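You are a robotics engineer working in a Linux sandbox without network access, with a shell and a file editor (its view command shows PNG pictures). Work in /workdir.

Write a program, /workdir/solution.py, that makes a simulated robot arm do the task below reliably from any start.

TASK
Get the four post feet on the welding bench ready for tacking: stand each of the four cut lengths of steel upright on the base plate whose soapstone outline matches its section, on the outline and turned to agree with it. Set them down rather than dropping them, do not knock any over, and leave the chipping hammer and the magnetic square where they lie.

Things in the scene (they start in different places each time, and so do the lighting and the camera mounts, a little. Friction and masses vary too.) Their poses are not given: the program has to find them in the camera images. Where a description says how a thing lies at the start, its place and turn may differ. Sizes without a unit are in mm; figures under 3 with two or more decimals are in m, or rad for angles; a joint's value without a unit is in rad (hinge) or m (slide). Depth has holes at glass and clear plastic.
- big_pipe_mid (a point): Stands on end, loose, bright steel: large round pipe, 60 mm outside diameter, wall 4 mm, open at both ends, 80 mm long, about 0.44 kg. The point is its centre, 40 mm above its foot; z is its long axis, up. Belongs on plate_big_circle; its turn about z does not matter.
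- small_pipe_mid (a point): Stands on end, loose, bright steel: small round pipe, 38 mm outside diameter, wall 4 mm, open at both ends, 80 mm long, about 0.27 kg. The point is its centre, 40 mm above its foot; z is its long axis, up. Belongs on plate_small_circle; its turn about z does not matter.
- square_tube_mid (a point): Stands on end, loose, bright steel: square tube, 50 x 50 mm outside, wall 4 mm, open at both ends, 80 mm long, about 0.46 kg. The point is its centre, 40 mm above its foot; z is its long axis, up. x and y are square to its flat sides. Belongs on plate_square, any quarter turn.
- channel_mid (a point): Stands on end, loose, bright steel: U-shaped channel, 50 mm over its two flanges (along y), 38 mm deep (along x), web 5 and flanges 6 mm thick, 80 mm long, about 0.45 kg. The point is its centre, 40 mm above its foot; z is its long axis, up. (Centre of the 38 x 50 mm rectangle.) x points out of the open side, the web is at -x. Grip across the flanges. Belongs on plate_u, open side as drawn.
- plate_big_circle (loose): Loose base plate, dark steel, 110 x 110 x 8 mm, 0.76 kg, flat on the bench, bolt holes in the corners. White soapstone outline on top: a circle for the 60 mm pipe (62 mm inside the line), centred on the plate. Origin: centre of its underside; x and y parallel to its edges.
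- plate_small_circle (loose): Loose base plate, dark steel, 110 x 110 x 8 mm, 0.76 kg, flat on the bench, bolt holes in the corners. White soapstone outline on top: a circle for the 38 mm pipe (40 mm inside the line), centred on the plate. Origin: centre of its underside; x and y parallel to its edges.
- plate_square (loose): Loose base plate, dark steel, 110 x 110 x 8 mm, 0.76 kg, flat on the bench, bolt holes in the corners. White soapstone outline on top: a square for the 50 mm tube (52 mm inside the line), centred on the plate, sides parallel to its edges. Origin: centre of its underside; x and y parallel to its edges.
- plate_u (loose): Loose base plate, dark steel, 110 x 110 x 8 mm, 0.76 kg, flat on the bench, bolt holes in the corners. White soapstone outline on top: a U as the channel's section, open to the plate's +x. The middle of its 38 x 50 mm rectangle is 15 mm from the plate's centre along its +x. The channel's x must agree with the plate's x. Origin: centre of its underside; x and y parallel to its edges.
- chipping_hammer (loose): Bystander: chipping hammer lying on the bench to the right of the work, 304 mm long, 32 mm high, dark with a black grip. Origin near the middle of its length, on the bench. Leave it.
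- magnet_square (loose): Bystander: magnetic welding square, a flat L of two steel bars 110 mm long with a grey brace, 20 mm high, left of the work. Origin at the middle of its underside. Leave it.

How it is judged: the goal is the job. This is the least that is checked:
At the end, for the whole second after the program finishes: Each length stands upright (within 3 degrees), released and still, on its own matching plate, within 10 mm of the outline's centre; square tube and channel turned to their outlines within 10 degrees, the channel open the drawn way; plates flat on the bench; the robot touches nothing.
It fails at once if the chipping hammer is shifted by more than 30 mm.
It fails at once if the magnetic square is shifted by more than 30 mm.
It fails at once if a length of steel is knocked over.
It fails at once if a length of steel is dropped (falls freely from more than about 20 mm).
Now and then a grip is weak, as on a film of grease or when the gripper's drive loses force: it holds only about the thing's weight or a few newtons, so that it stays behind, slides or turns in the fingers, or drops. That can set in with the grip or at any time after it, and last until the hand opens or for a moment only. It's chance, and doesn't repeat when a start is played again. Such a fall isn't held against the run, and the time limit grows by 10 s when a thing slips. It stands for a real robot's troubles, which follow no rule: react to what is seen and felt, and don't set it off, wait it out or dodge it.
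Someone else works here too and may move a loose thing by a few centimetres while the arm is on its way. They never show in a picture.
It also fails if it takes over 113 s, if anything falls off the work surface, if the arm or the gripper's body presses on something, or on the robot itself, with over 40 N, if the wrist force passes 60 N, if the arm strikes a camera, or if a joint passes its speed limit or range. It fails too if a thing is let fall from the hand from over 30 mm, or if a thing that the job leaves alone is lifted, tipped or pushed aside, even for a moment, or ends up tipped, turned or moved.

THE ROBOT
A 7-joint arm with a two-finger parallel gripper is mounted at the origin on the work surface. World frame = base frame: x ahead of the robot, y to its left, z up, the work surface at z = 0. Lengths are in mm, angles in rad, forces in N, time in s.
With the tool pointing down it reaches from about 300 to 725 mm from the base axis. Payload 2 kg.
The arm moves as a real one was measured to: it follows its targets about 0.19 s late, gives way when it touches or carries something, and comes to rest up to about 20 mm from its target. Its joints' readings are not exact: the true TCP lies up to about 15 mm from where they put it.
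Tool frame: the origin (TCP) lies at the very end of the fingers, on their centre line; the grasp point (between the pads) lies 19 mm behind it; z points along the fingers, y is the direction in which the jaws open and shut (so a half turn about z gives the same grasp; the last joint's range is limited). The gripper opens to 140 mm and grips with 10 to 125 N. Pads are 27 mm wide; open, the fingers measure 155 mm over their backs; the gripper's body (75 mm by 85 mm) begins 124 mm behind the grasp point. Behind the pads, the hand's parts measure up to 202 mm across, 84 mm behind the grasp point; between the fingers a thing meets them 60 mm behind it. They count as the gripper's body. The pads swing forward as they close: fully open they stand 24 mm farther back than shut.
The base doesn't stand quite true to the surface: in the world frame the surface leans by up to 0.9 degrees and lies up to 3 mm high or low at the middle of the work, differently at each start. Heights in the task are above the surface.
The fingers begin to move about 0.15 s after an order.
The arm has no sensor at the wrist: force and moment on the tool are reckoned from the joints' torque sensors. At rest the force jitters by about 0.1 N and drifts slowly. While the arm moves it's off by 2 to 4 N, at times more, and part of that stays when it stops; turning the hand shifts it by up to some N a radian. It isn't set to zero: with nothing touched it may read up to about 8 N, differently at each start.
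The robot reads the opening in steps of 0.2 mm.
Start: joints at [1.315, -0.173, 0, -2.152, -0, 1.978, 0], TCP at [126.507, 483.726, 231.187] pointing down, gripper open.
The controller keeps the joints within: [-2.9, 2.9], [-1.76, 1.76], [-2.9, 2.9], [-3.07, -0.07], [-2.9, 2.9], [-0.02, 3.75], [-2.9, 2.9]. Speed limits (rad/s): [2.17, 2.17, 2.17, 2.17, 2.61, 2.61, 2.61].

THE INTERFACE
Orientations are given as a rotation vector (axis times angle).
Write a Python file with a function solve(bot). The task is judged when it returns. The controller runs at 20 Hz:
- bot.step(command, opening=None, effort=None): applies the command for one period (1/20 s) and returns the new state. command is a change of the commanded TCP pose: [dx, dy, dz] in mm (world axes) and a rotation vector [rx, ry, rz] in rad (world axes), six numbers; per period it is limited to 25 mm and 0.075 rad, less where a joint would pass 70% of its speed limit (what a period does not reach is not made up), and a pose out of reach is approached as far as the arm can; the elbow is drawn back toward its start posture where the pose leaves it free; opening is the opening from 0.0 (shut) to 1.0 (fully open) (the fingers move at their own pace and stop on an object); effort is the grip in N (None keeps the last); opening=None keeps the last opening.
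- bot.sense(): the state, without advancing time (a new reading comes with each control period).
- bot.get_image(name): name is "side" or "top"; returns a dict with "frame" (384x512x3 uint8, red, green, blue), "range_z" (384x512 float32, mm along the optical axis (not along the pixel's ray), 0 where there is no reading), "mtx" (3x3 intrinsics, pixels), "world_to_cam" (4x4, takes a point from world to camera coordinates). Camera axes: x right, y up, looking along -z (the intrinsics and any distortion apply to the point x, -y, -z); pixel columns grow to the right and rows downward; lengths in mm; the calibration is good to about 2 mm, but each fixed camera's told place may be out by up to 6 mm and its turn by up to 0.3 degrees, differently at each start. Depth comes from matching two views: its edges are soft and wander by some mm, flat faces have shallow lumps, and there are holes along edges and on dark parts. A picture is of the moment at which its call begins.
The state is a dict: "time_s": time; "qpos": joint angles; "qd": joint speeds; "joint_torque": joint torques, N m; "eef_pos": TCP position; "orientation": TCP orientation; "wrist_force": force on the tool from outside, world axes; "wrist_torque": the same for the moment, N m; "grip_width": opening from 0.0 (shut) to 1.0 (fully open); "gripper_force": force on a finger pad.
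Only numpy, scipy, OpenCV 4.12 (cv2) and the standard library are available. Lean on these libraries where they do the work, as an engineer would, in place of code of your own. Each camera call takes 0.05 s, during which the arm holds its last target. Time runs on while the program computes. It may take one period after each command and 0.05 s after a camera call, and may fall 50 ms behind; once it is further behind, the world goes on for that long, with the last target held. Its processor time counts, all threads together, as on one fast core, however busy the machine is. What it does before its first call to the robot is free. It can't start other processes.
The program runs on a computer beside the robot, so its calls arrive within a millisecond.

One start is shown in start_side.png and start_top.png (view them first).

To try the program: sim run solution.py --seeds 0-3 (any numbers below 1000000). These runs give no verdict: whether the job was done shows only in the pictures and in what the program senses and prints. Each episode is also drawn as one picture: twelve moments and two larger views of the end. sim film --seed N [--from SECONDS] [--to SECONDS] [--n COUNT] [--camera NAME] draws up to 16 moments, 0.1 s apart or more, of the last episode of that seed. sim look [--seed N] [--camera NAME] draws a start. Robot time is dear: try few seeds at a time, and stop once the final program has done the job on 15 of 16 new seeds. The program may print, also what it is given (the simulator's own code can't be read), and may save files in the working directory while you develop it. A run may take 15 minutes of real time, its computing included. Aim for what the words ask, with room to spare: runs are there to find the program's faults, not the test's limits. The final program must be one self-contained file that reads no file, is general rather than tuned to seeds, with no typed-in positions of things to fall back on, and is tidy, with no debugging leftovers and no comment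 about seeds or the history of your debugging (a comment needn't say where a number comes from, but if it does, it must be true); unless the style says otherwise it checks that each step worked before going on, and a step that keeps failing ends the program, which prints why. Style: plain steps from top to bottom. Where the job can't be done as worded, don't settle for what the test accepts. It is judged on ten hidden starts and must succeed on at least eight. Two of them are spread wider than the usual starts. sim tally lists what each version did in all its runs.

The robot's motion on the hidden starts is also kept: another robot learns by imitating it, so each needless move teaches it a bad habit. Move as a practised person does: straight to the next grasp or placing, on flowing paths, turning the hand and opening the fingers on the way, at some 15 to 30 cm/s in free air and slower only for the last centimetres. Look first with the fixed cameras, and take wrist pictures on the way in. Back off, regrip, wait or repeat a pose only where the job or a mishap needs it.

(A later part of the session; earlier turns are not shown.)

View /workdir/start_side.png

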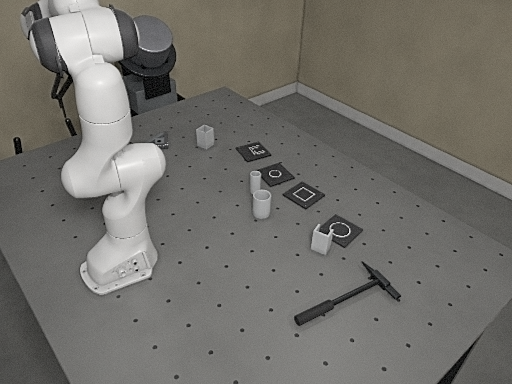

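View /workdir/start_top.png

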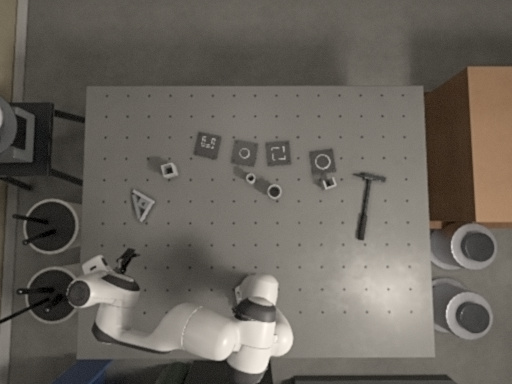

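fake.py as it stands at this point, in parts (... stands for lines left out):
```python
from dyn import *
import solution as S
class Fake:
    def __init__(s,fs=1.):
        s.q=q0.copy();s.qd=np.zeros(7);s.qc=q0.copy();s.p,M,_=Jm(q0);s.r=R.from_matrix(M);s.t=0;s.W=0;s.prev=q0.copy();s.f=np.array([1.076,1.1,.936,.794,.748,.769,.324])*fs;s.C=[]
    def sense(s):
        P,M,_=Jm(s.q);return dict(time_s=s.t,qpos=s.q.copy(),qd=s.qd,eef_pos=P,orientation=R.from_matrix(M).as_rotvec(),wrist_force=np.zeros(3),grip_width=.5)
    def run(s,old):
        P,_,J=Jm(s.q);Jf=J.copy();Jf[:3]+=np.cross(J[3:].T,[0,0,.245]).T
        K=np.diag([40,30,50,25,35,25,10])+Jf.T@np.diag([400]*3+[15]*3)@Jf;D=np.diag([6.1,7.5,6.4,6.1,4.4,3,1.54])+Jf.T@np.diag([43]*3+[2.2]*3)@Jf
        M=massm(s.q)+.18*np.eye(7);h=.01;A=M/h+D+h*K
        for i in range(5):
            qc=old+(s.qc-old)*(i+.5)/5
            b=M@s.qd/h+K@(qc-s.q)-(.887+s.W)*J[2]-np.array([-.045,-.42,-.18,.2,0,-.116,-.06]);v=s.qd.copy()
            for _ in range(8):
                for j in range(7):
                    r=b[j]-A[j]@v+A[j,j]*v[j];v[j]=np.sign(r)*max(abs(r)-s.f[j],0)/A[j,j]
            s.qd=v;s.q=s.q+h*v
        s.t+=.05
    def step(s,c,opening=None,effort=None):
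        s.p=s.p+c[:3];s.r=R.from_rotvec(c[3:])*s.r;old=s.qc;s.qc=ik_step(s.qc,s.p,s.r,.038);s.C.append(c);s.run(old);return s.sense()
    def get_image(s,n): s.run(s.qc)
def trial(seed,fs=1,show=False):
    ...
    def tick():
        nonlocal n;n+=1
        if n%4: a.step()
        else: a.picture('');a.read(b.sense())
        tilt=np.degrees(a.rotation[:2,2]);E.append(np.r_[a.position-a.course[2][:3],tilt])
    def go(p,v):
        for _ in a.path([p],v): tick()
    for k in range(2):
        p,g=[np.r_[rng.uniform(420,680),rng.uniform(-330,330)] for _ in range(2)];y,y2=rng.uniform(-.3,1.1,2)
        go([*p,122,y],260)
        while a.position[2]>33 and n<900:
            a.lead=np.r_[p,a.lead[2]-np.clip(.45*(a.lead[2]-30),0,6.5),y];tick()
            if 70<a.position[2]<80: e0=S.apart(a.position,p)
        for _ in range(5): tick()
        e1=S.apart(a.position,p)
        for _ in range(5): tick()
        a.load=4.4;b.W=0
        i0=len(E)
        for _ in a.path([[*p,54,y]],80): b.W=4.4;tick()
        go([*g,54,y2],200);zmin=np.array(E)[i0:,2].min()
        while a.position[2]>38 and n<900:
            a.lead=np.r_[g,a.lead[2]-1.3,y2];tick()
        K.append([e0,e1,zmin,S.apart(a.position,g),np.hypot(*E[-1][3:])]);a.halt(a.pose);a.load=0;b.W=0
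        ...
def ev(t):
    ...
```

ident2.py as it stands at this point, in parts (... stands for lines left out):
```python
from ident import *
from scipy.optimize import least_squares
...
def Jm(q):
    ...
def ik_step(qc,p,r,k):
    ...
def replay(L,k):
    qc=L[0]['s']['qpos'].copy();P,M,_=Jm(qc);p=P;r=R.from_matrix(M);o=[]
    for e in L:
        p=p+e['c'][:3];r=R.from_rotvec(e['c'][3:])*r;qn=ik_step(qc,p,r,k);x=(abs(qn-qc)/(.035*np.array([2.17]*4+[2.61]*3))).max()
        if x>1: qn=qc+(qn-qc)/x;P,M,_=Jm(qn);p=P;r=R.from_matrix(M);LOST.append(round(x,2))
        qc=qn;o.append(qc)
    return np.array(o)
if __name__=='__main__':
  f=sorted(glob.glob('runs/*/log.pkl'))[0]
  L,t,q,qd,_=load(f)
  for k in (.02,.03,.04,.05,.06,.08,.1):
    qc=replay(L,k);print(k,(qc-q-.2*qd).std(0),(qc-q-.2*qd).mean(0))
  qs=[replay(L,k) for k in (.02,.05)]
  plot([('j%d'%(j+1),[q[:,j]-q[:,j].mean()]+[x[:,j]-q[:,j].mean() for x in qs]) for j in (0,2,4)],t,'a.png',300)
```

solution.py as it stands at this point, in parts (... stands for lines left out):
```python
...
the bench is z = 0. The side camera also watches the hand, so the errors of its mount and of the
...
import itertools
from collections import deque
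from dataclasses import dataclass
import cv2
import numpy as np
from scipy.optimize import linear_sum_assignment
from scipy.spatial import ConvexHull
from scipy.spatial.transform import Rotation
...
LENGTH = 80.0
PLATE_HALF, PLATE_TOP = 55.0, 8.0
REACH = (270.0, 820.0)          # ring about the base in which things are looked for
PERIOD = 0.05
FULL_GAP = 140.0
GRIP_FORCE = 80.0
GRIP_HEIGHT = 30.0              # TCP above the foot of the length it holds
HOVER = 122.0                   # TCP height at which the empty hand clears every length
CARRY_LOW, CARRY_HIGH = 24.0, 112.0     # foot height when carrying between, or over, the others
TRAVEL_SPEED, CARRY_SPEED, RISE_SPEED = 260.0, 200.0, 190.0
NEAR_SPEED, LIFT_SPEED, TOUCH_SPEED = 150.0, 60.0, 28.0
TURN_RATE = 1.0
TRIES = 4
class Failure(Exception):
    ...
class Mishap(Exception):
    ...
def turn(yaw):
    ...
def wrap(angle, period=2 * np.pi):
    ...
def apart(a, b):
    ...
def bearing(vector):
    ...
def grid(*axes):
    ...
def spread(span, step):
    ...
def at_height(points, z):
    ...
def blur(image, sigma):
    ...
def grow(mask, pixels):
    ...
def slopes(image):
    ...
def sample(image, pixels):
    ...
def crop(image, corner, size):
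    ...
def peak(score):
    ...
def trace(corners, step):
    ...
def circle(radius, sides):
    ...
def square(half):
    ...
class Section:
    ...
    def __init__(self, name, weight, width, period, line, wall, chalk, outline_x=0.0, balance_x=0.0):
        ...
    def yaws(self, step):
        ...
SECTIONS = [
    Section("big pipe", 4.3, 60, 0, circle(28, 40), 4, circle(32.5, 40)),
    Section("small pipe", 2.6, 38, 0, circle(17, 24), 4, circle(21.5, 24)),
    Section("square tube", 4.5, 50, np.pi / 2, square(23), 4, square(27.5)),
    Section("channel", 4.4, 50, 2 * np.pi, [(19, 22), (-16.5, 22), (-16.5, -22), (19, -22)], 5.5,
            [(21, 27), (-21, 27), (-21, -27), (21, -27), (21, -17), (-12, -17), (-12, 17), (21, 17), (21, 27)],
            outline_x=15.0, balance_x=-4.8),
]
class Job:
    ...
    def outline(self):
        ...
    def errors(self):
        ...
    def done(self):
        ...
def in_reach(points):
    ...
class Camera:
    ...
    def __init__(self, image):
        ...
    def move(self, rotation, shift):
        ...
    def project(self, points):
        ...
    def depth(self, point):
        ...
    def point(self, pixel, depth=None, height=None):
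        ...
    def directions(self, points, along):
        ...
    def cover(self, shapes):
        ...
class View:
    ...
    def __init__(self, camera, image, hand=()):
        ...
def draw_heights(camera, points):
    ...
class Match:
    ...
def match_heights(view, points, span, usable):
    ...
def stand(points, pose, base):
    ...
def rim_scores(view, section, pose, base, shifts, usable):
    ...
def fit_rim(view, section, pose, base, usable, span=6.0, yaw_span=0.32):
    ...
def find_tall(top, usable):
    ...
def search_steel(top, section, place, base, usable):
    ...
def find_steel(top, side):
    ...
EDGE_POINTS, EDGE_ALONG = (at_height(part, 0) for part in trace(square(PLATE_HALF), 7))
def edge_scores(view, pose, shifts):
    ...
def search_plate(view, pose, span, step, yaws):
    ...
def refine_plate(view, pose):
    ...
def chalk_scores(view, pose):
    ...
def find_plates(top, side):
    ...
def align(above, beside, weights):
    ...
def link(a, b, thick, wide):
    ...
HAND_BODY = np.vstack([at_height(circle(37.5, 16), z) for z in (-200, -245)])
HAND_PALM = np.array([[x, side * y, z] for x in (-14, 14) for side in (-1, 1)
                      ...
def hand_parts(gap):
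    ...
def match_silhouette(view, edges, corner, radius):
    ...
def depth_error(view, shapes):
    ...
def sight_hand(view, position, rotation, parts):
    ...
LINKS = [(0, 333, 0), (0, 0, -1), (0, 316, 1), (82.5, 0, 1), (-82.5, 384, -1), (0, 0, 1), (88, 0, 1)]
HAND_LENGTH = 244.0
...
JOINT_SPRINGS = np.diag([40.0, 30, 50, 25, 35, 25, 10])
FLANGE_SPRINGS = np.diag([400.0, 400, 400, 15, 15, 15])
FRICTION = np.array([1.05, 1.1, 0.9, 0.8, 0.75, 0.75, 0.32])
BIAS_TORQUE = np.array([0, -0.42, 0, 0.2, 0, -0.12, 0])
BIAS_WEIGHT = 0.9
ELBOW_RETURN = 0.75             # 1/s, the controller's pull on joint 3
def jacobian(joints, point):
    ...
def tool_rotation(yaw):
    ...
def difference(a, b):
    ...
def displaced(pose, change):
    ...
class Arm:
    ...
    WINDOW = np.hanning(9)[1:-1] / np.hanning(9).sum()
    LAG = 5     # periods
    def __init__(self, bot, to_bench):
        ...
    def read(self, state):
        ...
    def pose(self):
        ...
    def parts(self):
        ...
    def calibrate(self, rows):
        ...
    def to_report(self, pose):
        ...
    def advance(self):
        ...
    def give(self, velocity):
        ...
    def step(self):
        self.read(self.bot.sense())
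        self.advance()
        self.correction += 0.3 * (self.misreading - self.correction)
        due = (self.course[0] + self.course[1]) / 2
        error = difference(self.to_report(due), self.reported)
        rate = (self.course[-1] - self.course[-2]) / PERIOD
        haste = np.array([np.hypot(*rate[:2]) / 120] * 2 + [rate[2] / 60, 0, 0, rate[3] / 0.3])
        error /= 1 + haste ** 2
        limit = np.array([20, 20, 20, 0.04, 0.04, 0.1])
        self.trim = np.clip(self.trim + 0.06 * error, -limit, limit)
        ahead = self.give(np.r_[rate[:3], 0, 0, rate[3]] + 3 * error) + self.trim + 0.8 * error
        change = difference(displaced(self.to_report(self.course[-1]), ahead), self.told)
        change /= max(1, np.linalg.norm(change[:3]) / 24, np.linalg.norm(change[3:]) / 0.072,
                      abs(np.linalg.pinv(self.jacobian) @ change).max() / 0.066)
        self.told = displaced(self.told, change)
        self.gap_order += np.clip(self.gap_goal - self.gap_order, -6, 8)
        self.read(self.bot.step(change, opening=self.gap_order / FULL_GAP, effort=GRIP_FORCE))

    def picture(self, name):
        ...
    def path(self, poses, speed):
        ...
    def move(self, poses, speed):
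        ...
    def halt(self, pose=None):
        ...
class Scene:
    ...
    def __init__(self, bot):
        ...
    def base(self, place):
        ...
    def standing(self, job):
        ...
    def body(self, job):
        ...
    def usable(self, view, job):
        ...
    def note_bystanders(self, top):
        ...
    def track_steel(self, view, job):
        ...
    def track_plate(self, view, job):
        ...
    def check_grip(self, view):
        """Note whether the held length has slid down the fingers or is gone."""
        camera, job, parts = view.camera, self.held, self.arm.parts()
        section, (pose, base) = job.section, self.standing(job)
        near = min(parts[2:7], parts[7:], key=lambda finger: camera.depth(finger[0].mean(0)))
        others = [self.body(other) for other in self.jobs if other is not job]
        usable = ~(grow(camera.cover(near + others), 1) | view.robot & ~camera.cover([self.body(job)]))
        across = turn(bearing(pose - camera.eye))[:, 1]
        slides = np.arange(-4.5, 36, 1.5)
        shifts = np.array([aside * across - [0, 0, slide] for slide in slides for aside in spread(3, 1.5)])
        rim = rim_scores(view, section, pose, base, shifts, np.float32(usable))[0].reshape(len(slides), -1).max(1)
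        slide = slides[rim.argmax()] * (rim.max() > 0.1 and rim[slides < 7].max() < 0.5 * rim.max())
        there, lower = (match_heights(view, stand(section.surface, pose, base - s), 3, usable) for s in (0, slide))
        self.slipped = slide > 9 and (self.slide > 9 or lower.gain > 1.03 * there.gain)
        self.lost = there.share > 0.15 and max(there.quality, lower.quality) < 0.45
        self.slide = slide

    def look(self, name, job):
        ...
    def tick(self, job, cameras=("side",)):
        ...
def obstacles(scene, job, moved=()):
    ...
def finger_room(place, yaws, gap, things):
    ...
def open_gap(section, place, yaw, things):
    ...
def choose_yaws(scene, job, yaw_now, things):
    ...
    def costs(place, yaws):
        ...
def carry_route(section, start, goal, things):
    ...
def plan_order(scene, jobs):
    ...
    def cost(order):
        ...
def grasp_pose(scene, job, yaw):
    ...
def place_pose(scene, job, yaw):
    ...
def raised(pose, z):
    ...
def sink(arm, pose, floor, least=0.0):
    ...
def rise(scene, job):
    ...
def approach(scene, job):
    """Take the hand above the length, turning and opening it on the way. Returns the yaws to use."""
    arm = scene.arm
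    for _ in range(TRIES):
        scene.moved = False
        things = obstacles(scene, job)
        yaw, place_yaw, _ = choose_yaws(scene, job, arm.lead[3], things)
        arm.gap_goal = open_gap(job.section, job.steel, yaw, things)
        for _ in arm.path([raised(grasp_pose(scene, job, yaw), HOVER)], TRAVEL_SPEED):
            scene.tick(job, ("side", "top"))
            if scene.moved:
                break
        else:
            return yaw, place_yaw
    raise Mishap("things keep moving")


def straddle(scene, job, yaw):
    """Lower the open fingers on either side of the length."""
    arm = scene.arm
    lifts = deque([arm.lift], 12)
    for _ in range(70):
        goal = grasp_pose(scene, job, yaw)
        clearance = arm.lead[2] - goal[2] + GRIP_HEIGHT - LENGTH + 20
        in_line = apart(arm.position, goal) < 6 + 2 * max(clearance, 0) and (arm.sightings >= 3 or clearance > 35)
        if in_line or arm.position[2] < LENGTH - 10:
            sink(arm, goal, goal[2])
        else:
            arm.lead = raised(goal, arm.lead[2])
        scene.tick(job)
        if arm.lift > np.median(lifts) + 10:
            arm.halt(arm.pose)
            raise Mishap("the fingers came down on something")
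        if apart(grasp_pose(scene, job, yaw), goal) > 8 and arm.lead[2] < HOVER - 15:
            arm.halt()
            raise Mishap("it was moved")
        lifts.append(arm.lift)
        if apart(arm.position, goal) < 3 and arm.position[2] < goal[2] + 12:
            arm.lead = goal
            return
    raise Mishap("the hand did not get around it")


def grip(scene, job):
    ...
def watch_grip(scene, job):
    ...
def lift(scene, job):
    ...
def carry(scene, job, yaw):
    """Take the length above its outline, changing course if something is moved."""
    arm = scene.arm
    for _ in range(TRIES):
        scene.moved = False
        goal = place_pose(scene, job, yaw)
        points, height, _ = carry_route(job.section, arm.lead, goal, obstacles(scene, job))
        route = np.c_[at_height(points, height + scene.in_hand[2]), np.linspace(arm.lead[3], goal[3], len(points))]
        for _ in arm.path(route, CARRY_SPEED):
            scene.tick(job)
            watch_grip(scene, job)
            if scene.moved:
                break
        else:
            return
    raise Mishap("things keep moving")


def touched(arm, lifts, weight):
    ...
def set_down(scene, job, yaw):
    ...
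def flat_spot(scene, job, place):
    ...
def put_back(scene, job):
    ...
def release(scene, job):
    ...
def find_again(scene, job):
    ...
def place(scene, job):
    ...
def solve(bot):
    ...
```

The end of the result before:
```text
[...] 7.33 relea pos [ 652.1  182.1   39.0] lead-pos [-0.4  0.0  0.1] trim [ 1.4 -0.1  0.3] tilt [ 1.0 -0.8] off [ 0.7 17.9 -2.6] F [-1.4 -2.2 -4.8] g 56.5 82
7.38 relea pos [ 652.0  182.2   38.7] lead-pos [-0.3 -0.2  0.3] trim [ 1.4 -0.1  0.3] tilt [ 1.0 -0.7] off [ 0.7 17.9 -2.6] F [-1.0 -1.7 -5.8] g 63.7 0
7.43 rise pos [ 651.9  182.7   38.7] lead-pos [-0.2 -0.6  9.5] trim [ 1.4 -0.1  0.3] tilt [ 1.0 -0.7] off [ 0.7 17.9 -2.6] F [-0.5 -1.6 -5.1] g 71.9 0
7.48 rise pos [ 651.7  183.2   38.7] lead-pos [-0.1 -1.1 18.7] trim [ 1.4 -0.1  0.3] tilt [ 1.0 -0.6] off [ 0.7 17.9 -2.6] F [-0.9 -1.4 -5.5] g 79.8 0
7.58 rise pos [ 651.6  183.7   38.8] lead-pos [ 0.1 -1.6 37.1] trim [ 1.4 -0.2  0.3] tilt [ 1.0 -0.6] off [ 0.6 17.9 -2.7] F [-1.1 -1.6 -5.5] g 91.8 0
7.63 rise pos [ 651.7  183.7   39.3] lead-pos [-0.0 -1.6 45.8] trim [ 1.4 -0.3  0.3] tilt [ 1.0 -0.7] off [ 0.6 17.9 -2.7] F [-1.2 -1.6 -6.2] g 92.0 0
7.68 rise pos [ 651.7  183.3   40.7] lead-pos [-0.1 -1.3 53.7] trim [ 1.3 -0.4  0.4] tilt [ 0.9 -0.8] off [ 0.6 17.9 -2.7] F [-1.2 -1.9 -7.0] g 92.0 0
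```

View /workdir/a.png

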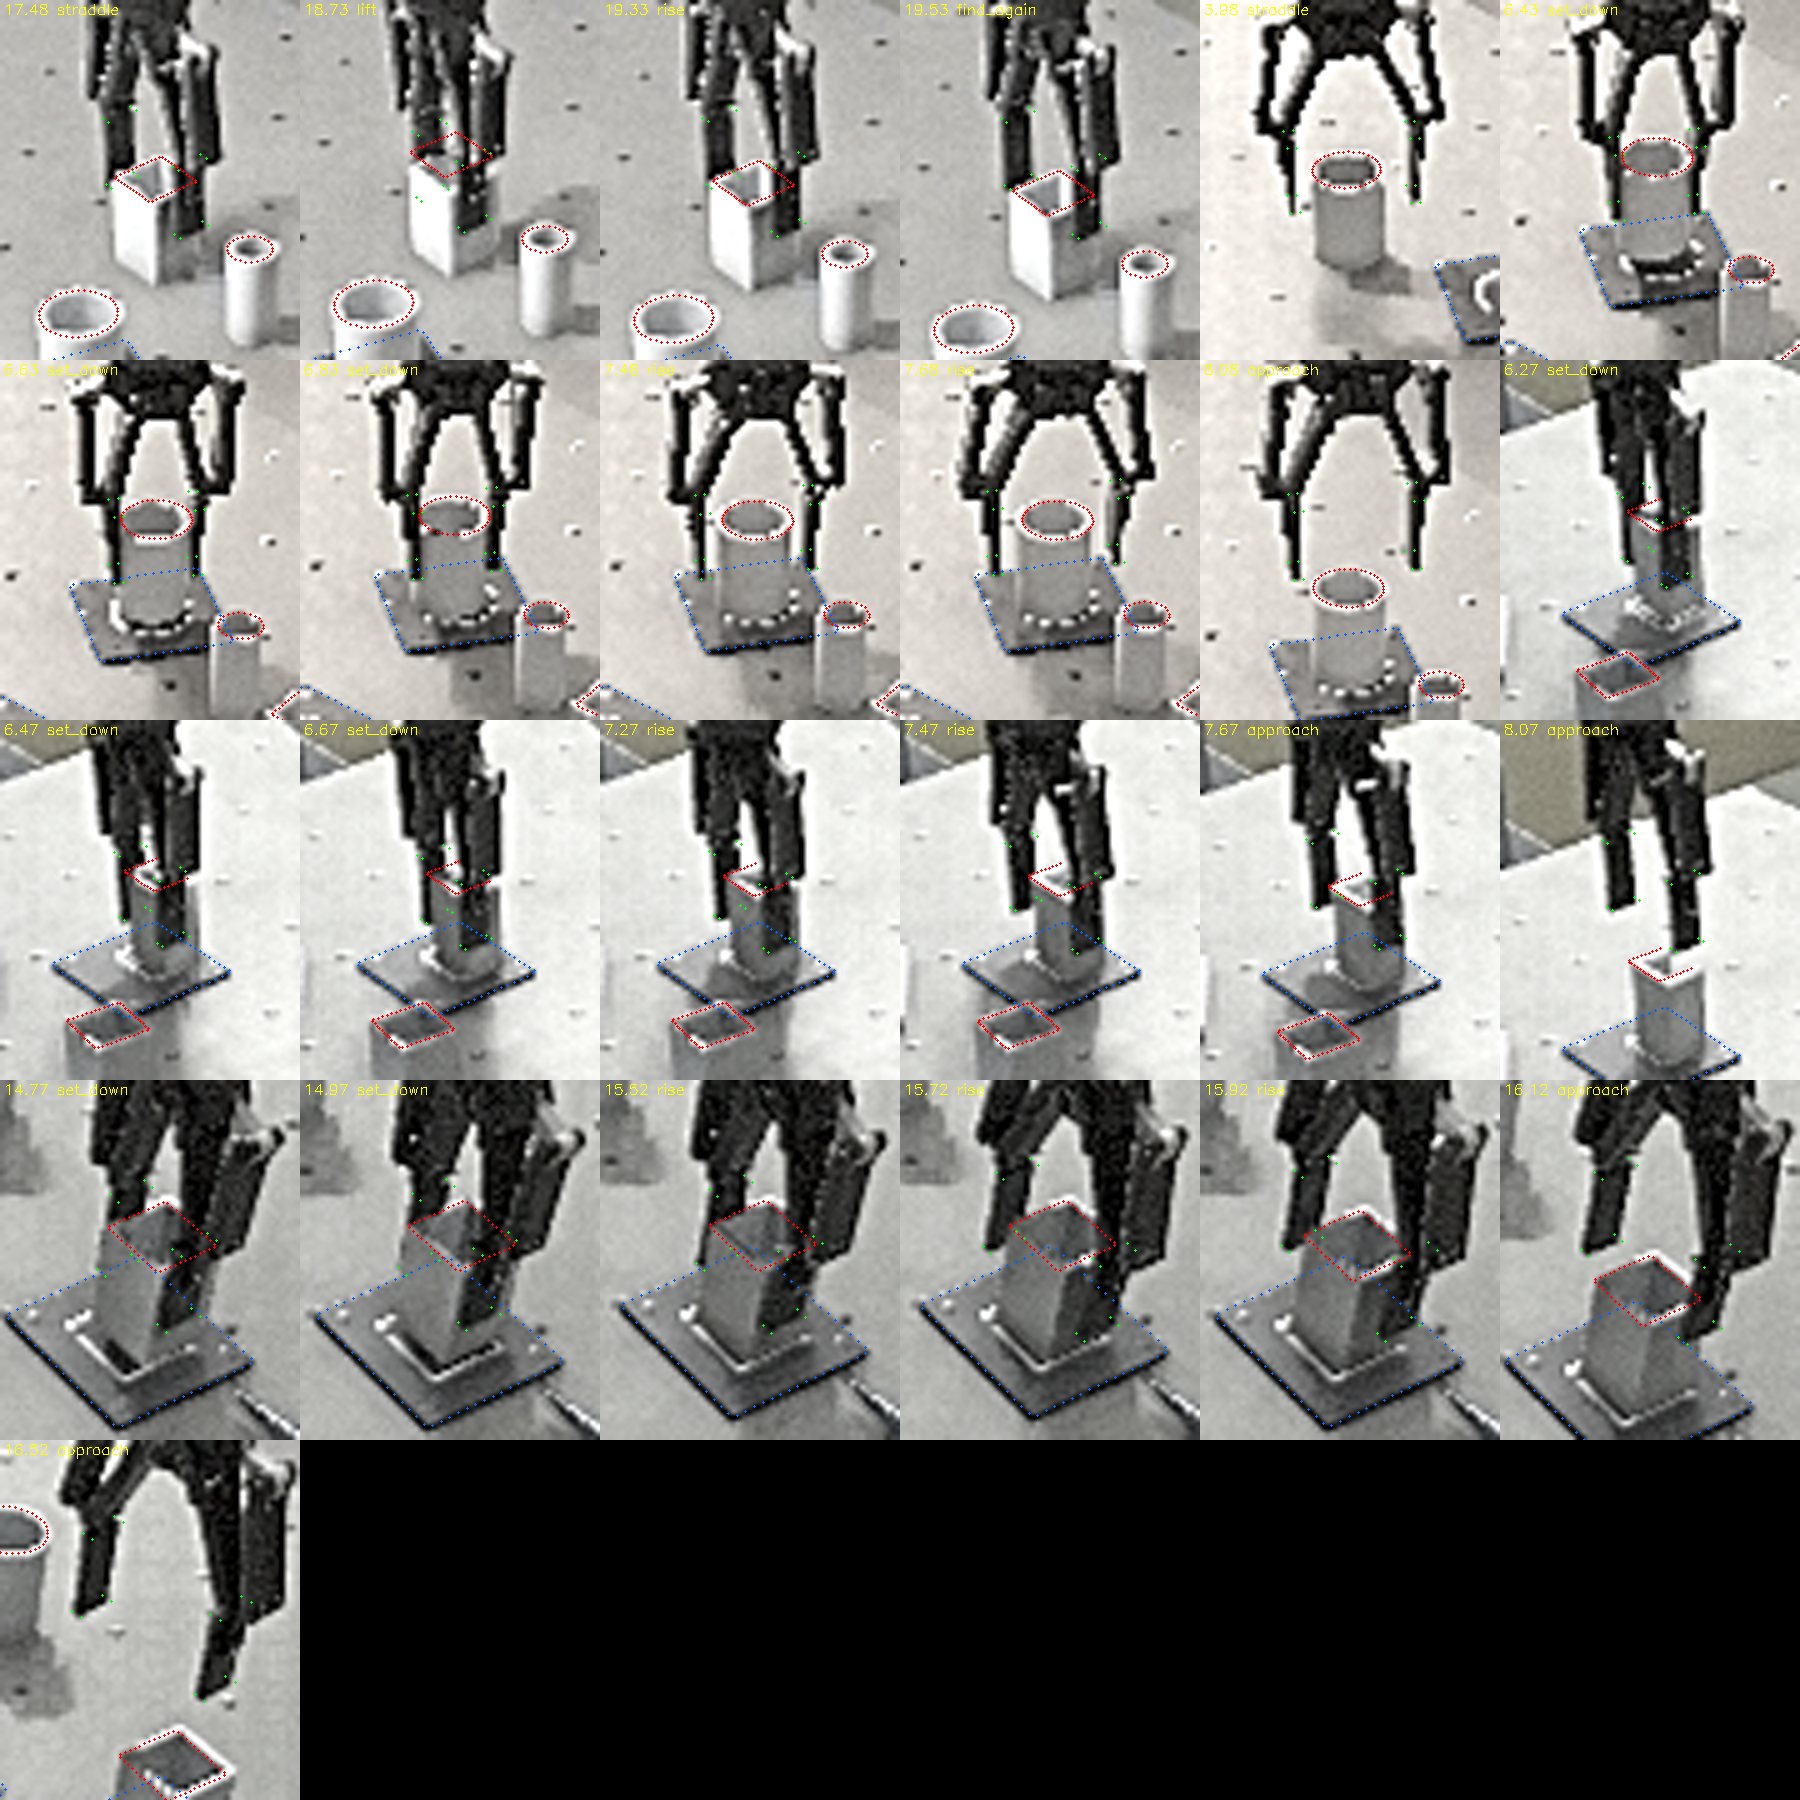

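```bash
cd /workdir; python3 - <<'E'
s=open('fake.py').read()
s=s.replace("class Fake:","PAR=dict(d=0.,ds=1.,dx=43,arm=.18,ms=1,fs=1,zoh=0)\nclass Fake:")
s=s.replace("D=np.diag([6.1,7.5,6.4,6.1,4.4,3,1.54])+Jf.T@np.diag([43]*3","D=PAR['ds']*np.diag([6.1,7.5,6.4,6.1,4.4,3,1.54])+Jf.T@np.diag([PAR['dx']]*3")
s=s.replace("M=massm(s.q)+.18*np.eye(7)","M=PAR['ms']*massm(s.q)+PAR['arm']*np.eye(7)").replace("abs(r)-s.f[j]","abs(r)-PAR['fs']*s.f[j]")
s=s.replace("            qc=old+(s.qc-old)*(i+.5)/5\n","            s.H.append(old+(s.qc-old)*(i+.5)/5);k=PAR['d']/.01;i0=int(k);qc=s.H[-1-i0]*(1-k+i0)+s.H[-2-i0]*(k-i0)\n").replace("s.C=[]","s.C=[];s.H=[q0]*20")
s=s.replace("    def get_image(s,n): s.run(s.qc)","    def get_image(s,n): s.run(s.qc)")
open('fake.py','w').write(s)
E
cat > fit2.py <<'E'
from fake import *
from multiprocessing import Pool
Ls=[]
for f in sorted(glob.glob('runs/*/log.pkl')):
    L=pickle.load(open(f,'rb'));n=[e['ph'] for e in L].index('grip')+7;Ls.append(L[:n])
keys=['d','ds','dx','arm','ms','fs']
def one(a):
    x,k=a;PAR.update(zip(keys,x));L=Ls[k];b=Fake();b.q=L[0]['s']['qpos'].copy();t=L[0]['s']['time_s']-.05;r=[]
    for e in L:
        if e['s']['time_s']-t>.08: b.get_image('')
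        t=e['s']['time_s'];r.append(b.step(e['c'])['eef_pos']-e['s']['eef_pos'])
    r=np.array(r);return r-r[-25:].mean(0)*np.linspace(0,1,len(r))[:,None]
with Pool(4) as P:
    res=lambda x:np.concatenate(P.map(one,[(x,k) for k in range(len(Ls))])).ravel()
    x0=np.array([.02,1,43,.18,1,1]);print(res(x0*[0,1,1,1,1,1]).std())
    s=least_squares(res,x0,x_scale=x0,bounds=(0,x0*5),diff_step=.02,max_nfev=12);print(s.x,s.fun.std())
E
OMP_NUM_THREADS=1 python3 fit2.py
```

```text
3.884006266760965
[ 0.062  0.887 34.     0.054  1.035  0.925] 0.4966110190361481
```

```bash
cd /workdir; sed -i 's/^PAR=.*/PAR=dict(d=.062,ds=.887,dx=34,arm=.054,ms=1.035,fs=.925)/' fake.py
python3 - <<'E'
s=open('fake.py').read()
s=s.replace("        e1=S.apart(a.position,p)","        e1=S.apart(a.position,p);ov=30-a.position[2]").replace("K.append([e0,e1,","K.append([e0,e1,ov,")
s=s[:s.index("def ev(t)")]+'''
import types
SRC=open('solution.py').read()
def ev(t,show=False):
    global S
    t={**dict(lag=4.5,kp=.8,ki=.06,ke=3,fs=.95,v0=.03,sm=.5,W=9),**t}
    x=SRC.replace("LAG = 5 ","LAG = 7 ").replace("(self.course[0] + self.course[1]) / 2","np.array([np.interp(7-%f,range(8),c) for c in np.array(self.course).T])"%t['lag']).replace("0.8 * error","%f * error"%t['kp']).replace("0.06 * error","%f * error"%t['ki']).replace("+ 3 * error","+ %f * error"%t['ke']).replace("0.95 * FR","%f * FR"%t['fs']).replace("elbow) / 0.03","elbow) / %f"%t['v0']).replace("lean += 0.5","lean += %f"%t['sm']).replace("hanning(9)","hanning(%d)"%t['W'])
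    S=types.ModuleType('S');import sys;sys.modules['S']=S;exec(x,S.__dict__)
    r=[trial(i,fs,show and i==0) for i,fs in enumerate((1,1.1,.9,1,1))];K=np.vstack([x[0] for x in r])
    return t,np.abs(K).mean(0).round(1),np.abs(K).max(0).round(1),round(np.mean([x[1] for x in r]),2)
if __name__=='__main__':
    from multiprocessing import Pool
    import sys
    V=eval(sys.argv[1])
    for v,r in zip(V,Pool(4).map(ev,V)): print(v,*r[1:])
    ev(V[-1],True)
'''
s=s.replace("a.course[2][:3]","a.course[3][:3]")
open('fake.py','w').write(s)
E
OMP_NUM_THREADS=1 python3 fake.py "[{}]+[dict(lag=l,kp=kp,ke=ke,fs=.88) for l in (4.5,5,5.5) for kp,ke in((.4,3),(.4,1),(.2,2),(0,3),(.6,0))]"
```

```text
{} [2.2 1.3 1.7 2.6 1.  0.1] [6.  2.4 3.  3.7 2.8 0.3] 2.6
{'lag': 4.5, 'kp': 0.4, 'ke': 3, 'fs': 0.88} [2.1 1.6 2.3 2.6 1.6 0.2] [6.  2.7 3.6 3.6 2.7 0.4] 2.3
{'lag': 4.5, 'kp': 0.4, 'ke': 1, 'fs': 0.88} [2.  1.9 2.6 2.6 1.8 0.2] [6.2 2.9 3.5 3.5 3.1 0.4] 2.36
{'lag': 4.5, 'kp': 0.2, 'ke': 2, 'fs': 0.88} [2.2 2.  2.7 2.9 2.  0.2] [5.9 3.  3.2 4.1 3.6 0.4] 2.22
{'lag': 4.5, 'kp': 0, 'ke': 3, 'fs': 0.88} [2.3 1.8 2.8 3.4 2.3 0.2] [5.6 3.4 3.4 5.1 4.5 0.5] 2.27
{'lag': 4.5, 'kp': 0.6, 'ke': 0, 'fs': 0.88} [2.1 1.5 2.4 2.4 1.8 0.2] [6.3 3.2 3.1 3.2 2.9 0.5] 2.45
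{'lag': 5, 'kp': 0.4, 'ke': 3, 'fs': 0.88} [1.9 1.1 1.1 2.3 1.7 0.2] [5.6 1.8 1.7 3.  3.1 0.4] 2.36
{'lag': 5, 'kp': 0.4, 'ke': 1, 'fs': 0.88} [1.8 1.3 1.4 2.2 1.8 0.2] [5.9 2.4 2.3 2.8 3.1 0.4] 2.38
{'lag': 5, 'kp': 0.2, 'ke': 2, 'fs': 0.88} [2.  1.3 1.6 2.3 2.1 0.2] [6.  2.8 2.4 3.1 4.1 0.4] 2.34
{'lag': 5, 'kp': 0, 'ke': 3, 'fs': 0.88} [2.3 1.3 1.9 2.7 2.4 0.2] [5.3 3.4 2.4 3.8 5.3 0.5] 2.28
{'lag': 5, 'kp': 0.6, 'ke': 0, 'fs': 0.88} [1.8 1.3 1.1 2.1 1.7 0.2] [5.3 2.1 1.8 2.7 2.7 0.5] 2.47
{'lag': 5.5, 'kp': 0.4, 'ke': 3, 'fs': 0.88} [3.4 1.5 0.5 2.1 1.7 0.2] [5.2 1.9 1.3 2.7 3.6 0.4] 2.44
{'lag': 5.5, 'kp': 0.4, 'ke': 1, 'fs': 0.88} [3.4 1.6 0.3 1.8 2.2 0.2] [5.6 2.3 1.2 2.5 4.1 0.5] 2.4
{'lag': 5.5, 'kp': 0.2, 'ke': 2, 'fs': 0.88} [3.7 1.7 0.6 1.9 2.6 0.2] [5.6 3.1 1.3 2.4 5.7 0.4] 2.37
{'lag': 5.5, 'kp': 0, 'ke': 3, 'fs': 0.88} [4.  1.9 0.9 1.8 3.1 0.2] [5.2 3.6 1.6 2.6 7.  0.5] 2.39
{'lag': 5.5, 'kp': 0.6, 'ke': 0, 'fs': 0.88} [2.6 1.7 0.5 2.  1.6 0.2] [4.5 2.6 1.1 2.6 3.2 0.5] 2.46
```

```bash
cd /workdir; python3 - <<'E'
s=open('fake.py').read()
s=s.replace('"LAG = 7 "','"LAG = 10 "').replace('''"np.array([np.interp(7-%f,range(8),c) for c in np.array(self.course).T])"%t['lag']''','''"np.average(self.course,0,np.exp(-.5*((np.arange(11)-10+%f)/%f)**2))"%(t['lag'],t['sg'])''').replace("W=9)","W=9,sg=.6)").replace("a.course[3][:3]","a.course[5][:3]")
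open('fake.py','w').write(s)
E
OMP_NUM_THREADS=1 python3 fake.py "[dict(lag=l,sg=sg,kp=kp,ke=ke,fs=fs,ki=ki) for l,sg in ((5,.6),(5,1.5),(5.15,1.2),(5,2.2)) for kp,ke,fs,ki in((.5,3,.88,.06),(.5,3,.95,.03),(.8,3,.88,.04),(.5,2,.92,.05))]"
```

```text
{'lag': 5, 'sg': 0.6, 'kp': 0.5, 'ke': 3, 'fs': 0.88, 'ki': 0.06} [2.  1.1 0.8 1.9 1.5 0.2] [5.3 1.5 1.6 2.7 2.5 0.4] 2.38
{'lag': 5, 'sg': 0.6, 'kp': 0.5, 'ke': 3, 'fs': 0.95, 'ki': 0.03} [1.5 1.3 0.9 2.  1.2 0.1] [4.  1.8 1.7 2.7 1.7 0.3] 2.49
{'lag': 5, 'sg': 0.6, 'kp': 0.8, 'ke': 3, 'fs': 0.88, 'ki': 0.04} [1.8 1.4 0.4 2.  0.9 0.2] [4.8 1.9 1.7 2.8 1.5 0.3] 2.53
{'lag': 5, 'sg': 0.6, 'kp': 0.5, 'ke': 2, 'fs': 0.92, 'ki': 0.05} [1.9 1.2 1.  2.1 1.4 0.2] [5.2 1.8 1.7 2.6 2.3 0.4] 2.41
{'lag': 5, 'sg': 1.5, 'kp': 0.5, 'ke': 3, 'fs': 0.88, 'ki': 0.06} [2.6 1.3 0.4 1.9 1.3 0.2] [5.3 1.7 1.  2.6 2.3 0.3] 2.39
{'lag': 5, 'sg': 1.5, 'kp': 0.5, 'ke': 3, 'fs': 0.95, 'ki': 0.03} [2.1 1.5 0.5 2.  1.  0.1] [4.2 2.2 1.1 2.6 1.6 0.3] 2.5
{'lag': 5, 'sg': 1.5, 'kp': 0.8, 'ke': 3, 'fs': 0.88, 'ki': 0.04} [2.4 1.7 0.6 2.  0.8 0.2] [4.6 2.5 1.  2.8 1.7 0.3] 2.54
{'lag': 5, 'sg': 1.5, 'kp': 0.5, 'ke': 2, 'fs': 0.92, 'ki': 0.05} [2.4 1.4 0.6 1.9 1.2 0.2] [4.9 2.  1.2 2.5 1.9 0.4] 2.45
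{'lag': 5.15, 'sg': 1.2, 'kp': 0.5, 'ke': 3, 'fs': 0.88, 'ki': 0.06} [2.7 1.3 0.3 1.8 1.4 0.2] [5.3 1.7 0.8 2.6 2.4 0.3] 2.39
{'lag': 5.15, 'sg': 1.2, 'kp': 0.5, 'ke': 3, 'fs': 0.95, 'ki': 0.03} [2.1 1.5 0.3 1.9 1.1 0.1] [4.3 2.2 1.  2.6 1.7 0.3] 2.51
{'lag': 5.15, 'sg': 1.2, 'kp': 0.8, 'ke': 3, 'fs': 0.88, 'ki': 0.04} [2.2 1.6 0.8 1.9 1.  0.2] [4.5 2.4 1.4 2.9 1.8 0.3] 2.53
{'lag': 5.15, 'sg': 1.2, 'kp': 0.5, 'ke': 2, 'fs': 0.92, 'ki': 0.05} [2.4 1.4 0.5 1.8 1.2 0.2] [4.9 2.1 0.9 2.5 2.3 0.4] 2.44
{'lag': 5, 'sg': 2.2, 'kp': 0.5, 'ke': 3, 'fs': 0.88, 'ki': 0.06} [3.3 1.5 0.3 1.7 1.2 0.2] [5.1 2.2 0.5 2.6 2.8 0.3] 2.44
{'lag': 5, 'sg': 2.2, 'kp': 0.5, 'ke': 3, 'fs': 0.95, 'ki': 0.03} [2.7 1.7 0.2 1.7 0.9 0.1] [4.2 2.4 0.5 2.7 1.9 0.3] 2.56
{'lag': 5, 'sg': 2.2, 'kp': 0.8, 'ke': 3, 'fs': 0.88, 'ki': 0.04} [3.1 2.  0.8 1.9 0.9 0.1] [4.5 3.1 1.4 2.9 1.4 0.3] 2.52
{'lag': 5, 'sg': 2.2, 'kp': 0.5, 'ke': 2, 'fs': 0.92, 'ki': 0.05} [3.1 1.6 0.3 1.6 1.2 0.2] [4.8 2.2 0.7 2.5 2.6 0.4] 2.47
```

```bash
cd /workdir; cat > ed.py <<'E'
class Ed:
    def __init__(s,f='solution.py'): s.f=f;s.s=open(f).read()
    def rep(s,a,b):
        assert s.s.count(a)==1,(s.s.count(a),a)
        s.s=s.s.replace(a,b)
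    def between(s,a,b,new):
        i=s.s.index(a);j=s.s.index(b,i) if b else len(s.s);s.s=s.s[:i]+new+s.s[j:]
    def save(s): open(s.f,'w').write(s.s)
E
python3 - <<'E'
from ed import Ed
e=Ed()
e.rep("        due = (self.course[0] + self.course[1]) / 2\n","");e.rep("self.to_report(due)","self.to_report(self.course[0])")
e.rep("0.8 * error","0.5 * error");e.rep("0.06 * error","0.035 * error")
e.between("        slides = np.arange(-4.5","        there, lower",'''        slides, asides = np.arange(-4.5, 36, 1.5), spread(6, 1)
        shifts = grid(slides, asides) @ np.array([[0, 0, -1], across])
        rims = rim_scores(view, section, pose, base, shifts, np.float32(usable))[0].reshape(len(slides), -1)
        rim = rims[:, abs(asides) < 4].max(1)
        slide = slides[rim.argmax()] * (rim.max() > 0.1 and rim[slides < 7].max() < 0.5 * rim.max())
        contrast, (column, _) = peak(np.float32(rims[slides < 7]))
        if contrast > 0.12 and not slide:
            aside = np.interp(column, range(len(asides)), asides)
            self.in_hand = self.in_hand + np.r_[min(contrast, 0.4) * aside * across @ self.arm.rotation, 0]
''')
e.rep('''        if apart(grasp_pose(scene, job, yaw), goal) > 8 and arm.lead[2] < HOVER - 15:
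            arm.halt()
            raise Mishap("it was moved")
''','''        if scene.moved:
            scene.moved = False
            things, new_goal = obstacles(scene, job), grasp_pose(scene, job, yaw)
            arm.gap_goal = open_gap(job.section, job.steel, new_goal[3], things)
            too_low = clearance < 22 and apart(new_goal, goal) > 8
            if too_low or finger_room(new_goal, new_goal[3:], arm.gap_goal, things)[0] < 0:
                arm.halt()
                raise Mishap("something was moved under the hand")
''')
e.save()
E
sim run dev.py --seeds 4-11 | cut -c1-230
```

```text
seed 4: ran (29.25 s, 0.5 s of it while the program computed)
  peaks (forces smoothed over 0.04 s; joint_speed as a share of its limit): {'wrist_N': 8.22, 'joint_speed': 0.47}
  printed:
    channel  appr@0.1  stra@2.2  grip@3.1 gap 48.6 inh [ 5.8 31.2] lift@3.6  carr@4.3  set_@5.4 foot [0.1 0.7 8.5] rele@6.6  rise@6.8 
      JUMP 7.58 side channel steel [-3. -7.] dyaw -0.32 tcp dist 6 z 118 approach
      JUMP 12.43 side channel steel [10.  -1.1] dyaw 0.45 tcp dist 473 z 53 set_down
    big pipe  appr@7.2  stra@7.8  grip@8.9 gap 58.3 inh [-0.2 33.1] lift@9.4  carr@10.0  set_@11.8 foot [1.  0.7 8.8] rele@13.0  rise@13.2 
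    square tube  appr@13.5  stra@14.3  grip@15.3 gap 48.6 inh [-0.2 33. ] lift@15.8  carr@16.5  set_@17.2 foot [0.7 1.  8.7] rele@18.6  rise@18.8 
    small pipe  appr@19.2  stra@19.9  grip@20.9 gap 35.9 inh [ 1.4 32.3] lift@21.4  carr@22.0  set_@23.8 foot [ 2.1 -1.6  7.5] rele@25.0  rise@25.2 
    big pipe: 4.7 mm and 0.0 degrees from its outline
    small pipe: 4.6 mm and 0.0 degrees from its outline
    square tube: 0.6 mm and 0.8 degrees from its outline
    channel: 1.3 mm and 4.6 degrees from its outline
    end 26.2333  [-0.2  0.8  0.7  0.1  1.1 -0.8 -0. ] minforce 70.97637512032006
    CHECK top  | [4.5 4. ] 0deg c0.66 | [ 1.5 -4.5] 0deg c0.71 | [-5.   1.5] 0deg c0.57 | [ 2.5 -2.5] 1deg c0.63
    CHECK side  | [4.5 2. ] 0deg c0.68 | [ 1.5 -6. ] 0deg c0.41 | [-0.5  0.5] 0deg c0.63 | [-2. -2.] -5deg c0.41
    14430_23585
seed 5: ran (32.62 s, 0.42 s of it while the program computed)
  peaks (forces smoothed over 0.04 s; joint_speed as a share of its limit): {'wrist_N': 5.4, 'joint_speed': 0.46}
  printed:
    channel  appr@0.1  stra@2.1  grip@3.0 gap 48.4 inh [ 5.8 30.4] lift@3.5  carr@4.1  set_@5.9 foot [0.5 0.4 9.7] rele@7.1  rise@7.3 
    small pipe  appr@7.7  stra@8.6  grip@9.9 gap 36.4 inh [ 1.2 29.5] lift@10.4  carr@11.0  set_@11.8 foot [0.4 0.4 6.8] rele@13.3  rise@13.5 
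    big pipe  appr@13.9  stra@14.9  grip@15.8 gap 58.1 inh [ 0.8 30. ] lift@16.3  carr@16.9  set_@20.4 foot [ 0.9 -1.5  7.4] rele@22.0  rise@22.2 
    square tube  appr@22.6  stra@23.4  grip@24.6 gap 48.6 inh [ 2.3 30.4] lift@25.1  carr@25.7  set_@26.7 foot [ 0.7 -0.5  9.4] rele@28.3  rise@28.5 
    big pipe: 3.6 mm and 0.0 degrees from its outline
    small pipe: 1.6 mm and 0.0 degrees from its outline
    square tube: 0.8 mm and 0.2 degrees from its outline
    channel: 3.1 mm and 2.5 degrees from its outline
    end 29.5083  [-0.2  0.4  0.6 -0.2  1.4 -0.5  0. ] minforce 78.5646722222009
    CHECK top  | [-2. -7.] 0deg c0.71 | [-3.5  0. ] 0deg c0.66 | [1.5 0.5] -1deg c0.68 | [0. 1.] 0deg c0.67
    CHECK side  | [-3. -2.] 0deg c0.72 | [ 0.  -0.5] 0deg c0.76 | [1.5 1.5] -3deg c0.75 | [2.5 0.5] 1deg c0.73
    14438_23587
seed 6: ran (33.07 s, 0.47 s of it while the program computed)
  peaks (forces smoothed over 0.04 s; joint_speed as a share of its limit): {'wrist_N': 9.98, 'joint_speed': 0.44}
  printed:
    square tube  appr@0.1  stra@1.8  grip@2.9 gap 49.5 inh [ 0.8 29.7] lift@3.4  carr@3.9  set_@5.3 foot [1.1 0.6 9.4] rele@6.3  rise@6.5 
      JUMP 7.11 side square tube steel [2.5 3.5] dyaw -0.03 tcp dist 3 z 91 approach
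    small pipe  appr@6.9  stra@7.9  grip@8.9 gap 34.8 inh [ 0.  30.2] lift@9.5  carr@10.1  set_@11.6 foot [-0.3  0.9  8.8] rele@12.7  rise@12.9 
    big pipe  appr@13.3  stra@14.5  grip@15.4 gap 56.7 inh [ 1.  30.8] lift@16.0  carr@16.6  set_@17.6 foot [ 0.2 -0.3  8.4] rele@18.6  rise@18.8 
    channel: it slid 34 mm in the fingers, at 22.0 s
    channel  appr@19.2  stra@19.8  grip@20.8 gap 48.8 inh [ 5.9 33.4] lift@21.3  put_@22.0  rele@22.9  rise@23.1 
    channel  find@23.5  appr@23.6  stra@23.6  grip@24.6 gap 49.3 inh [ 4.2 31.2] lift@25.1  carr@25.7  set_@27.3 foot [ 2.2 -2.7  9.4] rele@28.4  rise@28.6 
    big pipe: 1.6 mm and 0.0 degrees from its outline
    small pipe: 1.4 mm and 0.0 degrees from its outline
    square tube: 4.1 mm and 3.7 degrees from its outline
    channel: 3.7 mm and 4.0 degrees from its outline
    end 29.6583  [ 0.2 -0.1  0.1 -0.2  1.1 -1.2 -0. ] minforce 78.38573043634824
    CHECK top  | [1. 0.] 0deg c0.65 | [-1.  0.] 0deg c0.65 | [ 2. -1.] -5deg c0.58 | [ 2.  -5.5] -12deg c0.58
    CHECK side  | [1.5 1. ] 0deg c0.49 | [ 1.5 -0.5] 0deg c0.74 | [4. 3.] -5deg c0.57 | [-0.5 -3. ] -5deg c0.68
    14435_23592
seed 7: ran (35.32 s, 0.47 s of it while the program computed)
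  peaks (forces smoothed over 0.04 s; joint_speed as a share of its limit): {'wrist_N': 7.12, 'joint_speed': 0.45}
  printed:
    channel  appr@0.1  stra@2.4  grip@3.3 gap 48.8 inh [ 5.4 30.5] lift@3.8  carr@4.4  set_@5.6 foot [0.2 0.4 8.1] rele@6.9  rise@7.1 
      JUMP 8.12 side channel steel [ 2.5 -5. ] dyaw 0.03 tcp dist 60 z 129 approach
    square tube  appr@7.5  stra@8.5  grip@9.4 gap 48.6 inh [ 0.  31.4] lift@9.9  carr@10.6  set_@11.9 foot [1.  0.3 7.4] rele@13.2  rise@13.4 
    big pipe  appr@13.8  stra@14.3  grip@15.3 gap 58.5 inh [ 0.9 31.2] lift@15.8  carr@16.4  set_@17.2 foot [0.3 0.5 8.4] rele@18.2  rise@18.4 
    small pipe  appr@18.9  stra@19.4  grip@20.4 gap 35.3 inh [-0.2 30.6] lift@20.9  carr@21.5  set_@22.9 foot [0.1 0.9 8.7] rele@24.1  rise@24.3 
    channel  appr@25.3  stra@28.2  grip@29.3 gap 48.6 inh [ 4.6 30.2] lift@29.8  carr@30.4  set_@30.5 foot [ 0.9 -0.3  7.9] rele@31.5  rise@31.7 
    big pipe: 4.2 mm and 0.0 degrees from its outline
    small pipe: 3.2 mm and 0.0 degrees from its outline
    square tube: 1.5 mm and 1.0 degrees from its outline
    channel: 3.3 mm and 1.6 degrees from its outline
    end 32.7167  [ 0.4  0.2  0.2 -0.1  1.  -0.7 -0. ] minforce 78.47217324206213
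    CHECK top  | [2.5 1. ] 0deg c0.72 | [-1.  3.] 0deg c0.69 | [-0.5  0. ] 1deg c0.69 | [ 2.  -8.5] 0deg c0.71
    CHECK side  | [3.5 2.5] 0deg c0.75 | [2.5 1.5] 0deg c0.72 | [1. 1.] 0deg c0.72 | [ 1.5 -2. ] 1deg c0.79
    14445_23589
seed 8: ran (32.27 s, 0.47 s of it while the program computed)
  peaks (forces smoothed over 0.04 s; joint_speed as a share of its limit): {'wrist_N': 7.65, 'joint_speed': 0.4}; upsets: ['big_pipe was moved 16 mm at 14.8 s']
  printed:
    channel  appr@0.1  stra@2.4  grip@3.4 gap 48.8 inh [ 5.6 31.1] lift@3.9  carr@4.5  set_@5.6 foot [0.4 1.5 5.9] rele@7.1  rise@7.3 
      JUMP 8.62 side channel steel [-0.5 -5. ] dyaw -0.03 tcp dist 89 z 118 approach
    small pipe  appr@7.8  stra@8.8  grip@9.8 gap 36.4 inh [ 0.7 30. ] lift@10.3  carr@10.9  set_@12.0 foot [-0.   0.2  8. ] rele@13.1  rise@13.3 
      JUMP 14.93 side big pipe steel [ 8.9 12.9] dyaw 0.00 tcp dist 129 z 124 approach
    square tube  appr@13.7  stra@15.1  grip@16.0 gap 48.4 inh [-1.1 30.5] lift@16.5  carr@17.1  set_@18.9 foot [-0.9  0.1  9.7] rele@20.2  rise@20.4 
    big pipe  appr@20.8  stra@21.5  grip@22.4 gap 57.6 inh [ 0.8 30.6] lift@22.9  carr@23.5  set_@26.6 foot [ 0.8 -0.7  7. ] rele@28.2  rise@28.4 
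    big pipe: 3.8 mm and 0.0 degrees from its outline
    small pipe: 2.3 mm and 0.0 degrees from its outline
    square tube: 2.0 mm and 1.0 degrees from its outline
    channel: 3.5 mm and 1.8 degrees from its outline
    end 29.425  [-0.2  0.2  0.6  0.   1.1 -0.9 -0. ] minforce 78.58550477263634
    CHECK top  | [ 0.  -4.5] 0deg c0.68 | [3.5 3.5] 0deg c0.74 | [-4.5  2. ] -1deg c0.66 | [-1. -6.] -5deg c0.64
    CHECK side  | [ 0.5 -3.5] 0deg c0.58 | [2.5 2. ] 0deg c0.59 | [-1.5  0.5] -1deg c0.56 | [ 0.5 -3. ] 0deg c0.58
    14571_9719
seed 9: ran (31.22 s, 0.42 s of it while the program computed)
  peaks (forces smoothed over 0.04 s; joint_speed as a share of its limit): {'wrist_N': 7.96, 'joint_speed': 0.45}; upsets: ['big_pipe was moved 22 mm at 2.8 s']
  printed:
      JUMP 2.97 side big pipe steel [-20.9 -11.4] dyaw 0.00 tcp dist 113 z 116 straddle
    square tube  appr@0.1  stra@2.6  grip@3.5 gap 48.6 inh [ 0.6 30.4] lift@4.0  carr@4.6  set_@5.5 foot [0.8 0.  7.1] rele@6.6  rise@6.8 
    big pipe  appr@7.3  stra@8.3  grip@9.2 gap 57.2 inh [-0.2 31. ] lift@9.8  carr@10.4  set_@11.2 foot [-0.1  1.4  6.9] rele@12.5  rise@12.7 
    channel  appr@13.1  stra@15.3  grip@16.3 gap 48.6 inh [ 3.3 30.7] lift@16.8  carr@17.4  set_@18.4 foot [1.7 0.1 7.1] rele@19.6  rise@19.8 
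    small pipe  appr@20.3  stra@20.8  grip@21.9 gap 35.9 inh [-0.3 33.9] lift@22.4  carr@23.1  set_@25.8 foot [ 0.4 -2.8  7.2] rele@27.0  rise@27.2 
    big pipe: 1.2 mm and 0.0 degrees from its outline
    small pipe: 3.5 mm and 0.0 degrees from its outline
    square tube: 1.0 mm and 4.3 degrees from its outline
    channel: 2.3 mm and 2.0 degrees from its outline
    end 28.2667  [-0.1  0.3  0.5 -0.1  1.8 -0.9 -0. ] minforce 78.31598137403489
    CHECK top  | [-3.5 -0.5] 0deg c0.71 | [-2.5 -3. ] 0deg c0.70 | [-1. -3.] 1deg c0.46 | [0.5 4. ] 5deg c0.60
    CHECK side  | [0.5 2. ] 0deg c0.69 | [ 0.  -4.5] 0deg c0.57 | [ 4.  -2.5] 17deg c0.13 | [2.  0.5] 3deg c0.73
    14564_10218
seed 10: ran (46.78 s, 0.47 s of it while the program computed)
  peaks (forces smoothed over 0.04 s; joint_speed as a share of its limit): {'wrist_N': 8.82, 'joint_speed': 0.43}
  printed:
    square tube  appr@0.1  stra@1.7  grip@2.8 gap 48.6 inh [ 0.3 30.7] lift@3.3  carr@3.9  set_@6.2 foot [ 0.7  2.8 12.5] rele@7.1  rise@7.3 
    big pipe  appr@7.7  stra@8.2  grip@9.1 gap 57.0 inh [-1.2 33. ] lift@9.7  carr@10.3  set_@12.4 foot [ 1.7 -0.1  5.6] rele@14.2  rise@14.4 
    channel  appr@14.8  stra@16.3  grip@17.2 gap 48.6 inh [ 5.5 31. ] lift@17.7  carr@18.4  set_@20.3 foot [ 1.7 -1.7  7.5] rele@21.6  rise@21.8 
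      JUMP 22.63 side channel steel [-1.2 -4.5] dyaw 0.11 tcp dist 13 z 123 approach
    small pipe  appr@22.2  stra@24.4  grip@25.4 gap 36.2 inh [-0.4 30.6] lift@25.9  carr@26.5  set_@28.6 foot [1.  0.5 6.8] rele@29.9  rise@30.1 
    channel  appr@31.1  stra@32.0  grip@33.4 gap 48.6 inh [ 6.  29.5] lift@33.9  carr@34.5  set_@34.6 foot [ 0.9 -1.   8.4] rele@35.6  rise@35.8 
    square tube  appr@36.8  stra@38.5  grip@39.4 gap 48.6 inh [ 0.7 30.3] lift@40.0  carr@40.6  set_@40.7 foot [1.2 0.4 8.3] rele@41.7  rise@41.9 
    big pipe: 3.3 mm and 0.0 degrees from its outline
    small pipe: 0.4 mm and 0.0 degrees from its outline
    square tube: 1.6 mm and 0.0 degrees from its outline
    channel: 3.9 mm and 0.2 degrees from its outline
    end 42.9333  [-0.1  0.5  0.5 -0.1  1.3 -0.8 -0. ] minforce 78.34537126756004
    CHECK top  | [-4.5 -5. ] 0deg c0.56 | [-2.  -0.5] 0deg c0.71 | [-3.  2.] 0deg c0.57 | [-2. -5.] -6deg c0.59
    CHECK side  | [ 0.5 -3. ] 0deg c0.55 | [-1.5  0. ] 0deg c0.72 | [2.  0.5] -1deg c0.56 | [ 0. -4.] -6deg c0.42
    14570_10883
seed 11: ran (39.01 s, 0.46 s of it while the program computed)
  peaks (forces smoothed over 0.04 s; joint_speed as a share of its limit): {'wrist_N': 12.43, 'joint_speed': 0.46}
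  printed:
      JUMP 10.52 side small pipe steel [-3.5 -7. ] dyaw 0.00 tcp dist 5 z 39 rise
    small pipe  appr@0.1  stra@4.0  grip@6.4 gap 34.8 inh [-1.6 32.5] lift@6.9  carr@7.6  set_@9.0 foot [0.5 0.4 6.6] rele@10.1  rise@10.3 
    small pipe  appr@10.7  stra@10.8  grip@11.7 gap 34.8 inh [ 2.1 29.5] lift@12.3  carr@12.9  set_@13.0 foot [-0.1 -1.2  7.4] rele@13.9  rise@14.1 
    square tube  appr@14.5  stra@15.3  grip@16.2 gap 48.6 inh [ 0.6 29.8] lift@16.7  carr@17.3  set_@20.5 foot [ 0.6 -1.9  8.1] rele@21.6  rise@21.8 
    big pipe  appr@22.2  stra@23.0  grip@24.3 gap 58.5 inh [ 1.7 29.7] lift@24.8  carr@25.4  set_@26.2 foot [ 0.6 -0.9  7.1] rele@27.5  rise@27.7 
    channel  appr@28.1  stra@29.3  grip@30.2 gap 48.4 inh [ 4.5 30.7] lift@30.7  carr@31.3  set_@33.8 foot [ 1.4 -0.1  6.5] rele@35.0  rise@35.2 
    big pipe: 1.4 mm and 0.0 degrees from its outline
    small pipe: 0.9 mm and 0.0 degrees from its outline
    square tube: 3.4 mm and 0.7 degrees from its outline
    channel: 1.3 mm and 1.1 degrees from its outline
    end 36.2167  [-0.1 -0.   0.6  0.3  1.8 -1.2 -0. ] minforce 78.23808150036513
    CHECK top  | [2. 0.] 0deg c0.65 | [-1.  -0.5] 0deg c0.75 | [-2. -5.] 2deg c0.64 | [ 3.5 -4. ] 1deg c0.69
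    CHECK side  | [ 2.  -0.5] 0deg c0.55 | [ 0.5 -0.5] 0deg c0.65 | [-0.5 -3.5] -1deg c0.32 | [-0.5 -2. ] -12deg c0.48
    14598_12629
seed 4 drawn, picture: /workdir/pics/film_20_4.png
seed 5 drawn, picture: /workdir/pics/film_20_5.png
seed 6 drawn, picture: /workdir/pics/film_20_6.png
seed 7 drawn, picture: /workdir/pics/film_20_7.png
seed 8 drawn, picture: /workdir/pics/film_20_8.png
seed 9 drawn, picture: /workdir/pics/film_20_9.png
seed 10 drawn, picture: /workdir/pics/film_20_10.png
seed 11 drawn, picture: /workdir/pics/film_20_11.png
8 run
```

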